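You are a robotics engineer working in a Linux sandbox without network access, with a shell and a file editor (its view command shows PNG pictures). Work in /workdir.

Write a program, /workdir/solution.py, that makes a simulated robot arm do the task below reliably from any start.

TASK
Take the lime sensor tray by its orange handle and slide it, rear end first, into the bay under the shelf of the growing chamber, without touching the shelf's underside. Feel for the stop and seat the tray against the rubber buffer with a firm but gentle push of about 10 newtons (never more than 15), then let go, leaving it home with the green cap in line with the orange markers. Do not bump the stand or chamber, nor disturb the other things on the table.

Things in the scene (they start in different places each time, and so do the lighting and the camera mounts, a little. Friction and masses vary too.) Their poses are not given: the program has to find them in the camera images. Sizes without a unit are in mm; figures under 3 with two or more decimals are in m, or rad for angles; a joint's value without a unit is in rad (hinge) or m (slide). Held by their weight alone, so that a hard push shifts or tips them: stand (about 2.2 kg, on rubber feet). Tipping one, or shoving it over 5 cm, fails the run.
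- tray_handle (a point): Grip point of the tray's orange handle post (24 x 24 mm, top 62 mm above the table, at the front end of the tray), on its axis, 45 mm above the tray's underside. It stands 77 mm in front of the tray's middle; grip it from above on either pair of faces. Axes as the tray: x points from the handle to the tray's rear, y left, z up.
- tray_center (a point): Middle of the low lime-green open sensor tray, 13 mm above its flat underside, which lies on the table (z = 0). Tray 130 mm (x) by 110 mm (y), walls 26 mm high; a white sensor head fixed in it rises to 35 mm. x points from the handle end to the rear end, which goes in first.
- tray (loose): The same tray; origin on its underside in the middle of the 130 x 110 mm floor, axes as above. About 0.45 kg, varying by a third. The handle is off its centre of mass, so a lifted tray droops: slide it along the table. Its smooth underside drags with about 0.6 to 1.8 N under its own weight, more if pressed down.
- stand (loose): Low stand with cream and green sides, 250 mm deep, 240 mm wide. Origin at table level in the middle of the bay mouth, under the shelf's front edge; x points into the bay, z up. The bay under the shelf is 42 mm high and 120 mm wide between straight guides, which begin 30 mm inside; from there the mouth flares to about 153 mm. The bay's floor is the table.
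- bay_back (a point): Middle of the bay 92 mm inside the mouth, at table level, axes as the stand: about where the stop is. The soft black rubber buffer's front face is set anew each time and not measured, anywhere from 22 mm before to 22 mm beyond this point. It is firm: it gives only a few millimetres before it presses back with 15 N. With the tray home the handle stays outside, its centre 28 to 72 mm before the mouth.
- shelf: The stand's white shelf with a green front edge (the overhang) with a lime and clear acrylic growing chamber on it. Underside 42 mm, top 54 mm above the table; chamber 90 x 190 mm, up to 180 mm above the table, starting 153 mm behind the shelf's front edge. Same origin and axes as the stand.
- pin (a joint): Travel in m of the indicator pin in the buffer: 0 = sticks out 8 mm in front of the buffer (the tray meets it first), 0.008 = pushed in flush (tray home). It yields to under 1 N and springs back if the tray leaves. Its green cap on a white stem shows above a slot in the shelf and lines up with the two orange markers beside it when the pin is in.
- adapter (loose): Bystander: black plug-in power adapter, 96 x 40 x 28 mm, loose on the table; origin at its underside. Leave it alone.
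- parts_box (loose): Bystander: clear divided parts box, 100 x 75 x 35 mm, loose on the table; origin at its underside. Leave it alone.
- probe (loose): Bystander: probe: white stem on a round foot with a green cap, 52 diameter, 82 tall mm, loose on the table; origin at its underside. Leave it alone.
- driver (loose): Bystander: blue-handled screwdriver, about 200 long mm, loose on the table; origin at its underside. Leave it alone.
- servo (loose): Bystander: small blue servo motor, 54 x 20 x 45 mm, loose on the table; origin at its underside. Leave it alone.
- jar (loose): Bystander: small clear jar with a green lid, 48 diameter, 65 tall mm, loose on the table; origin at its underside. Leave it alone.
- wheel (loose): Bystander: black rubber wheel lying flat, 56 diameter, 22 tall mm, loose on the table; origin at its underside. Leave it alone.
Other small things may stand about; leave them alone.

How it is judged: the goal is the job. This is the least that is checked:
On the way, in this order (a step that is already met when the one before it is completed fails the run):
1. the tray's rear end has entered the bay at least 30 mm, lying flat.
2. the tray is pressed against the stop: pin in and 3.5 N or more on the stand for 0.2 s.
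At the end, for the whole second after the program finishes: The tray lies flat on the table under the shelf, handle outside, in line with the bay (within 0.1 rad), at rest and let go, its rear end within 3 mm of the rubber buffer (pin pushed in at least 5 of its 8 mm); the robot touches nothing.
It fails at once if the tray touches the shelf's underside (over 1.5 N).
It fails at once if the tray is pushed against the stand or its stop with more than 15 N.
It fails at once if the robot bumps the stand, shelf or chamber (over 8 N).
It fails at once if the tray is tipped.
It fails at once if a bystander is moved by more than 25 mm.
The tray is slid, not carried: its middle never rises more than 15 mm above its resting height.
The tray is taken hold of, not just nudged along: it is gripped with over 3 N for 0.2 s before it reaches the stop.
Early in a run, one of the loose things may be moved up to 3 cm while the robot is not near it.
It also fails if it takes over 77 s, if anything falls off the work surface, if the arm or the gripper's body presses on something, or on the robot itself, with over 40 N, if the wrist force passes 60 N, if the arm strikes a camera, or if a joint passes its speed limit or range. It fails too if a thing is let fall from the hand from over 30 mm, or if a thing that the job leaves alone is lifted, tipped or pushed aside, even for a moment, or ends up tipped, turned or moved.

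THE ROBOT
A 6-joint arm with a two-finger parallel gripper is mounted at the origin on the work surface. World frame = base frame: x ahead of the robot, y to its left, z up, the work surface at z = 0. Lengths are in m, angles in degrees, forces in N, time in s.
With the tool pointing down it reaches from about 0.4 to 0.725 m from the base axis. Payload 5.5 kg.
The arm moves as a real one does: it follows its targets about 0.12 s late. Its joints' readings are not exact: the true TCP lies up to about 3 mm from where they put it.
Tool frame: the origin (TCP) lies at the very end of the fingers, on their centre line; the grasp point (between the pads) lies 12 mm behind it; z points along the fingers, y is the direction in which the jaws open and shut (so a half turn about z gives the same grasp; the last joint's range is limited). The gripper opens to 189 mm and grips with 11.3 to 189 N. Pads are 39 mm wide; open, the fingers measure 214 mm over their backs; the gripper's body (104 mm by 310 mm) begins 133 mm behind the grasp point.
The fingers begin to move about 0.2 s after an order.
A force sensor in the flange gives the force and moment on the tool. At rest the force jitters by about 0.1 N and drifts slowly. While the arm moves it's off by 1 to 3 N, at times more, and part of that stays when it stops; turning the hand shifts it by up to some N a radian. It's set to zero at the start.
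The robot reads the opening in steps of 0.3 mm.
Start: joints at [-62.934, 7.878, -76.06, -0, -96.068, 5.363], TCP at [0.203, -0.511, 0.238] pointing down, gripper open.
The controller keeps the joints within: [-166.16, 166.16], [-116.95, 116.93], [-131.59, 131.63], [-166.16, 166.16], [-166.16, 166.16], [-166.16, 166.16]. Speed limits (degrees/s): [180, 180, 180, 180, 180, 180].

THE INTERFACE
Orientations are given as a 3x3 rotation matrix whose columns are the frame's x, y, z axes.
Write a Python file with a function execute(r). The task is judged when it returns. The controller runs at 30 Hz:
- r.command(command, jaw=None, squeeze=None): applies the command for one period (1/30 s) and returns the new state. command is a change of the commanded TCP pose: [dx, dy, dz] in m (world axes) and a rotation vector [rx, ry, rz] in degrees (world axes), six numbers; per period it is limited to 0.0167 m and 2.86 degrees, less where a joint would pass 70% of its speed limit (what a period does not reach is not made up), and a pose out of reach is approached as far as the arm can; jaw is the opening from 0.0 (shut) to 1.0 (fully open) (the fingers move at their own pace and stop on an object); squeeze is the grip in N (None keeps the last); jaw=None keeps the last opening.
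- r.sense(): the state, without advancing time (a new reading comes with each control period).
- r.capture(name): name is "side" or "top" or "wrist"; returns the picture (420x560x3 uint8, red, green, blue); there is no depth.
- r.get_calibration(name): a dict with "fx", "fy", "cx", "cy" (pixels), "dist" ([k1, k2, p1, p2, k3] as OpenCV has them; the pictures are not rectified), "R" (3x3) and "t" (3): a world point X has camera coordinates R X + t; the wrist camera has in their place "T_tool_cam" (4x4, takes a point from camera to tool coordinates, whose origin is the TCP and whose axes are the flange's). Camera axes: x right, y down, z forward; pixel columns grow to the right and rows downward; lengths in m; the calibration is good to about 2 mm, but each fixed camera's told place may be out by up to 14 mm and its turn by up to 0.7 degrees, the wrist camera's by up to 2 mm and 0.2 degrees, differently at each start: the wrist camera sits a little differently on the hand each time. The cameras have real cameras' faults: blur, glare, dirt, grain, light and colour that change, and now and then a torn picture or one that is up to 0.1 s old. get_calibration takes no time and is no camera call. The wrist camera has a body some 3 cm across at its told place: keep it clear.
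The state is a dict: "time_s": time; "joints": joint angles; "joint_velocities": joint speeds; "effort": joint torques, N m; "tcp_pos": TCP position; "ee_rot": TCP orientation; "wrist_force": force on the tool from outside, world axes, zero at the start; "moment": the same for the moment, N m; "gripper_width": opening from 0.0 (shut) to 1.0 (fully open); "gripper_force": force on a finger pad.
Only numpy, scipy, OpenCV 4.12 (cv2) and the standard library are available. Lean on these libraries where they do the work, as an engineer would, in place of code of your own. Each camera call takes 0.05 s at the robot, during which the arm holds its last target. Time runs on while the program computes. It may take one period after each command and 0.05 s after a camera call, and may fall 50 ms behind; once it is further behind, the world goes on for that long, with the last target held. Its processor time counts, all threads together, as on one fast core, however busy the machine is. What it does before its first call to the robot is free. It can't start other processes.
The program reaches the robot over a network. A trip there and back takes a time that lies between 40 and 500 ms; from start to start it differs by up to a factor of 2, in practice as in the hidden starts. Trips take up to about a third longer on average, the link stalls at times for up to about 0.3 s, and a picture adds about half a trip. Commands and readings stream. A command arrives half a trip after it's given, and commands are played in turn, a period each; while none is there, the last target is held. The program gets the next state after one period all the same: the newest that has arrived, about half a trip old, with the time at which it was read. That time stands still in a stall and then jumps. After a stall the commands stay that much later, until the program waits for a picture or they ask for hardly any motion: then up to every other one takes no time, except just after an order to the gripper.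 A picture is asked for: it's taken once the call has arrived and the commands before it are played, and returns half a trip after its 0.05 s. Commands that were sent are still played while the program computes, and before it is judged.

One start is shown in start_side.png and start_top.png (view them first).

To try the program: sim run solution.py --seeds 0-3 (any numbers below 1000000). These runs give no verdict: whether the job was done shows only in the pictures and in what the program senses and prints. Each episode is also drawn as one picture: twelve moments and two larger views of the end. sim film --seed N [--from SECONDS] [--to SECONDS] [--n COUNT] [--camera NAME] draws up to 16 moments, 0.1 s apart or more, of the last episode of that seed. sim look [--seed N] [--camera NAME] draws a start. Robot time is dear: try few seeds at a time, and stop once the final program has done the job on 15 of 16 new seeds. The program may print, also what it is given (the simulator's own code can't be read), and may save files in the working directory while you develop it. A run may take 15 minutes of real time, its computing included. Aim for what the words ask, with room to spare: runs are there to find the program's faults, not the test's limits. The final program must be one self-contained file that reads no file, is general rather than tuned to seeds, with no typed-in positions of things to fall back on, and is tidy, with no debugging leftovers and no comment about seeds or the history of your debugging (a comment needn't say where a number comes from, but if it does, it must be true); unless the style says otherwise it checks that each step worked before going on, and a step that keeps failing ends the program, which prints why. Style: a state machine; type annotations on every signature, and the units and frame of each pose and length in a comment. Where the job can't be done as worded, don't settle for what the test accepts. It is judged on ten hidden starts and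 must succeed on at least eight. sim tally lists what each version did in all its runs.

View /workdir/start_side.png

View /workdir/start_top.png

```bash
cd /workdir; ls -la; sim --help; sim run --help; sim look --help; sim film --help; nproc; python3 -V
```

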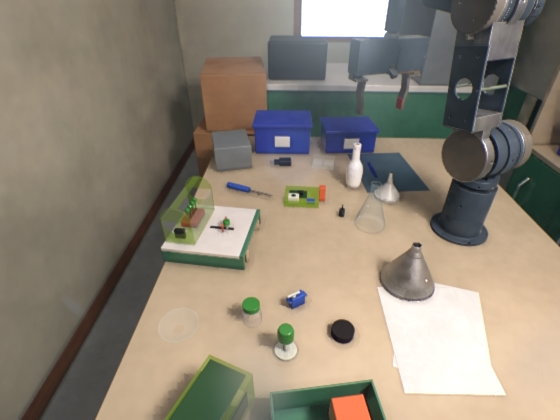

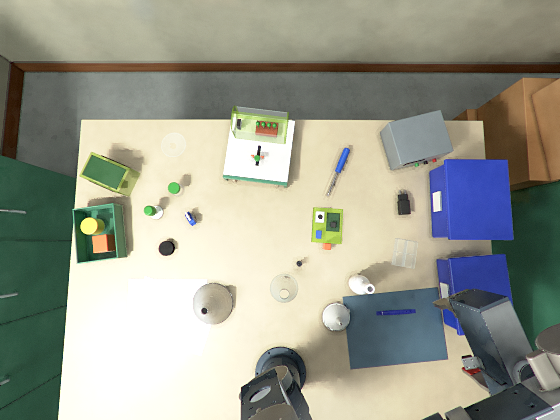

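```text
total 552
drwxr-xr-x  3 agent agent   4096 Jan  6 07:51 .
drwxr-xr-x 23 root  root    4096 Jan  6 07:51 ..
drwxr-xr-x  2 agent agent   4096 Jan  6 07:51 pics
-rw-r--r--  1 agent agent 237636 Jan  1  1970 start_side.png
-rw-r--r--  1 agent agent 308765 Jan  1  1970 start_top.png
usage: sim [-h] {run,look,film,tally} ...

positional arguments:
  {run,look,film,tally}

options:
  -h, --help            show this help message and exit
usage: sim run [-h] [--seeds SEEDS] [--film] program

positional arguments:
  program

options:
  -h, --help     show this help message and exit
  --seeds SEEDS
  --film
usage: sim look [-h] [--seed SEED] [--camera CAMERA]

options:
  -h, --help       show this help message and exit
  --seed SEED
  --camera CAMERA
usage: sim film [-h] [--seed SEED] [--from START] [--to STOP] [--n N]
                [--camera CAMERA]

options:
  -h, --help       show this help message and exit
  --seed SEED
  --from START
  --to STOP
  --n N
  --camera CAMERA
4
Python 3.13.15
```

```bash
cd /workdir; for s in 0 1 2 3 4 5; do sim look --seed $s --camera top; done; sim look --seed 0 --camera wrist; sim look --seed 0; ls pics; python3 -c "import cv2,scipy,numpy;print(cv2.__version__)"; pip list 2>/dev/null
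```

```text
picture: /workdir/pics/look_1.png
picture: /workdir/pics/look_2.png
picture: /workdir/pics/look_3.png
picture: /workdir/pics/look_4.png
picture: /workdir/pics/look_5.png
picture: /workdir/pics/look_6.png
picture: /workdir/pics/look_7.png
picture: /workdir/pics/look_8.png
look_1.png
look_2.png
look_3.png
look_4.png
look_5.png
look_6.png
look_7.png
look_8.png
4.12.0
```

```bash
cd /workdir; python3 -c "
import cv2,numpy as np
I=[cv2.imread(f'pics/look_{i}.png') for i in range(1,9)]
print([i.shape for i in I])
cv2.imwrite('m.png',np.vstack([np.hstack(I[0:3]),np.hstack(I[3:6])]))"
```

View /workdir/m.png

View /workdir/pics/look_7.png

```text
[(420, 560, 3), (420, 560, 3), (420, 560, 3), (420, 560, 3), (420, 560, 3), (420, 560, 3), (420, 560, 3), (420, 560, 3)]
```

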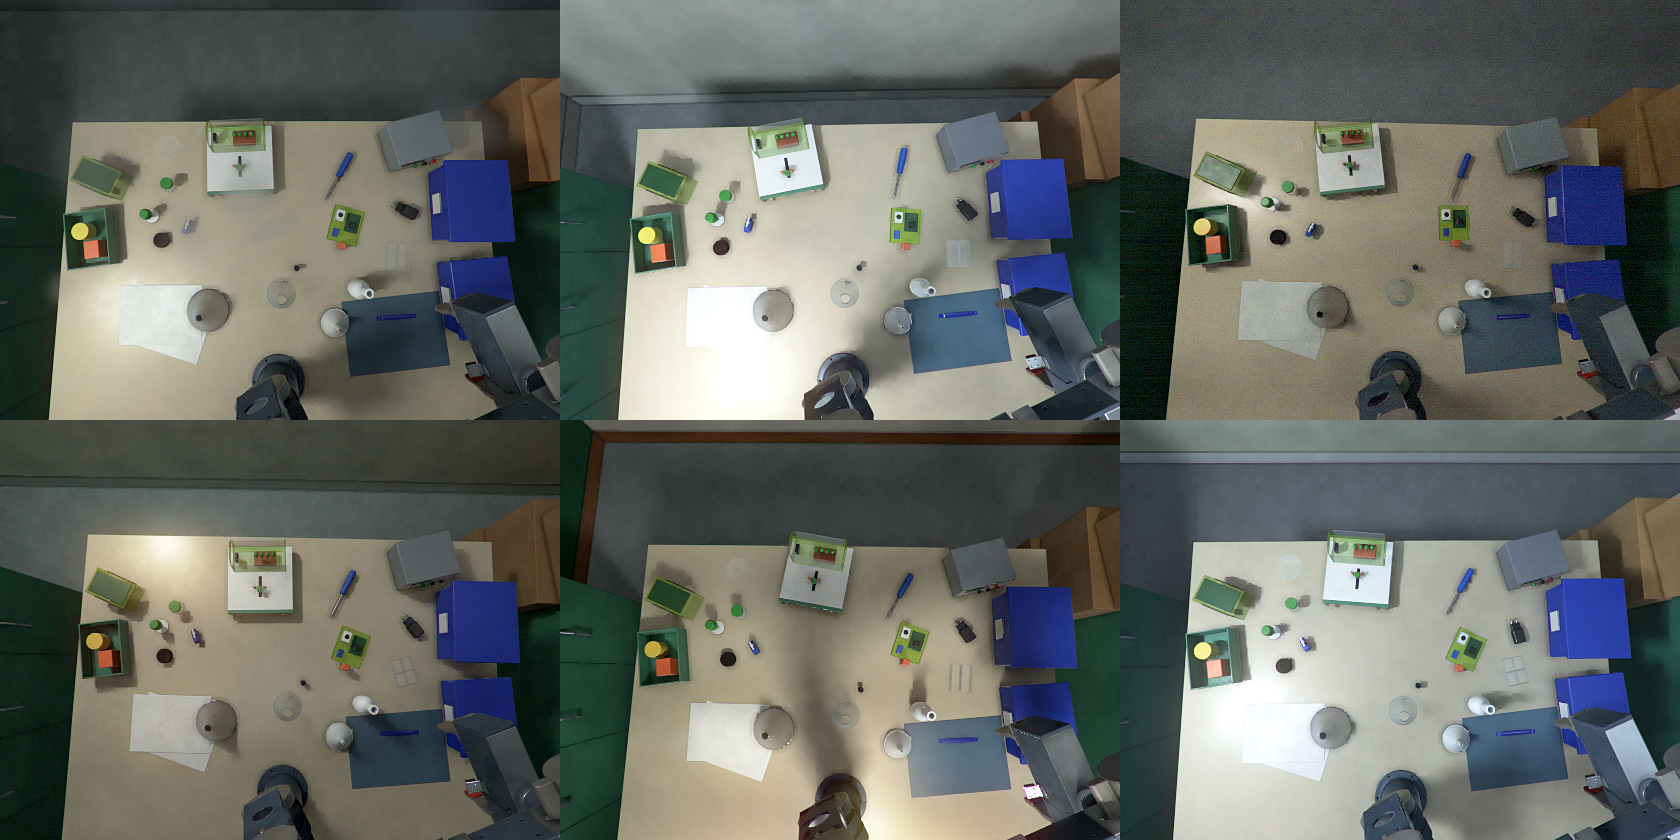

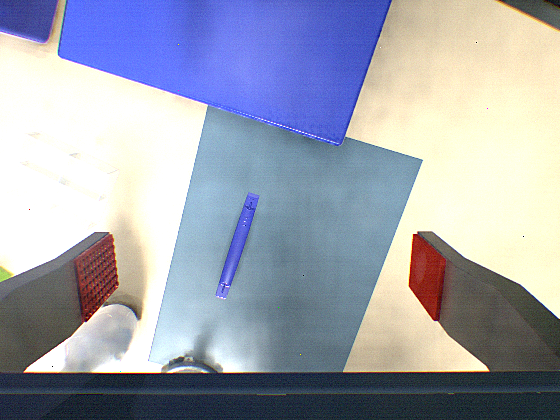

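```bash
cd /workdir; mkdir -p dev data; cat > dev/p0.py <<'E'
import numpy as np, pickle, time
def execute(r):
    np.set_printoptions(precision=4,suppress=True)
    print(r.sense())
    d={}
    for n in ['top','side','wrist']:
        c=r.get_calibration(n); print(n,c)
        t=r.sense()['time_s']; d[n]=(c,r.capture(n)); print(r.sense()['time_s']-t)
    pickle.dump(d,open('data/p0.pkl','wb'))
E
sim run dev/p0.py --seeds 0; ls data pics
```

```text
seed 0: ran (1.77 s)
  peaks (forces smoothed over 0.04 s; joint_speed as a share of its limit): {'wrist_N': 0.07, 'joint_speed': 0.0}
  printed:
    {'time_s': 0.0, 'joints': array([-62.9343,   7.9053, -76.0767,   0.0065, -96.0678,   5.3614]), 'joint_velocities': array([ 0.016 , -0.0267, -0.0474, -0.0187, -0.0121,  0.0017]), 'effort': array([  0.0351, -70.4245,  44.2703,  -2.6333,  -0.0107,   0.0172]), 'tcp_pos': array([ 0.2034, -0.5108,  0.238 ]), 'ee_rot': array([[ 0.3698, -0.9291, -0.0003],
           [-0.9291, -0.3698,  0.0008],
           [-0.0009, -0.    , -1.    ]]), 'wrist_force': array([0., 0., 0.]), 'moment': array([-0.0001, -0.001 ,  0.0006]), 'gripper_force': 0.0, 'gripper_width': 0.9999575731862537}
    top {'fx': 320.4075, 'fy': 320.45125, 'cx': 281.24125000000004, 'cy': 205.66750000000002, 'dist': array([-0.033 ,  0.0374,  0.0003, -0.0001, -0.013 ]), 'R': array([[-0.013 , -0.9999,  0.0013],
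           [-0.9927,  0.0128, -0.1199],
           [ 0.1198, -0.0029, -0.9928]]), 't': array([-0.0047,  0.6255,  1.1271])}
    0.1083
    side {'fx': 342.97375, 'fy': 342.57124999999996, 'cx': 283.70875, 'cy': 212.5975, 'dist': array([-0.0529,  0.0582,  0.0001,  0.0002, -0.0191]), 'R': array([[-0.9978, -0.0618,  0.0223],
           [-0.0533,  0.5616, -0.8257],
           [ 0.0385, -0.8251, -0.5637]]), 't': array([0.6165, 0.0784, 1.1395])}
    0.1417
    wrist {'fx': 403.7425, 'fy': 403.72499999999997, 'cx': 280.58500000000004, 'cy': 214.41750000000002, 'dist': array([ 0.0055, -0.0467, -0.0002, -0.0003,  0.0321]), 'T_tool_cam': array([[ 0.0004, -0.9666, -0.2563,  0.0925],
           [ 1.    ,  0.0003,  0.0003,  0.0129],
           [-0.0002, -0.2563,  0.9666, -0.2451],
           [ 0.    ,  0.    ,  0.    ,  1.    ]])}
    0.18330000000000002
1 run
data:
p0.pkl

pics:
look_1.png
look_2.png
look_3.png
look_4.png
look_5.png
look_6.png
look_7.png
look_8.png
```

```bash
cd /workdir; cat > dev/o.py <<'E'
import pickle,cv2,numpy as np
d=pickle.load(open('data/p0.pkl','rb'))
out=[]
for n in ['top','side']:
    c,im=d[n]
    K=np.array([[c['fx'],0,c['cx']],[0,c['fy'],c['cy']],[0,0,1]])
    xs=np.arange(0.95,0.1,-0.001); ys=np.arange(0.45,-0.55,-0.001)
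    X,Y=np.meshgrid(xs,ys,indexing='ij')
    P=np.stack([X,Y,0*X],-1).reshape(-1,3)
    uv=cv2.projectPoints(P,cv2.Rodrigues(c['R'])[0],c['t'],K,c['dist'])[0].reshape(*X.shape,2).astype('f4')
    o=cv2.remap(im,uv,None,cv2.INTER_CUBIC)[...,::-1].copy()
    for x in np.arange(.2,.95,.1): cv2.line(o,(0,int((.95-x)*1000)),(999,int((.95-x)*1000)),(0,0,255)); cv2.putText(o,f'{x:.1f}',(0,int((.95-x)*1000)),0,.5,(0,0,255))
    for y in np.arange(-.5,.45,.1): cv2.line(o,(int((.45-y)*1000),0),(int((.45-y)*1000),849),(0,0,255)); cv2.putText(o,f'{y:.1f}',(int((.45-y)*1000),15),0,.5,(0,0,255))
    out.append(o); print(-c['R'].T@c['t'])
cv2.imwrite('m.png',np.hstack(out))
E
python3 dev/o.py
```

View /workdir/m.png

```text
[ 0.48578104 -0.00947589  1.19395449]
[0.57546849 0.9342272  0.693325  ]
```

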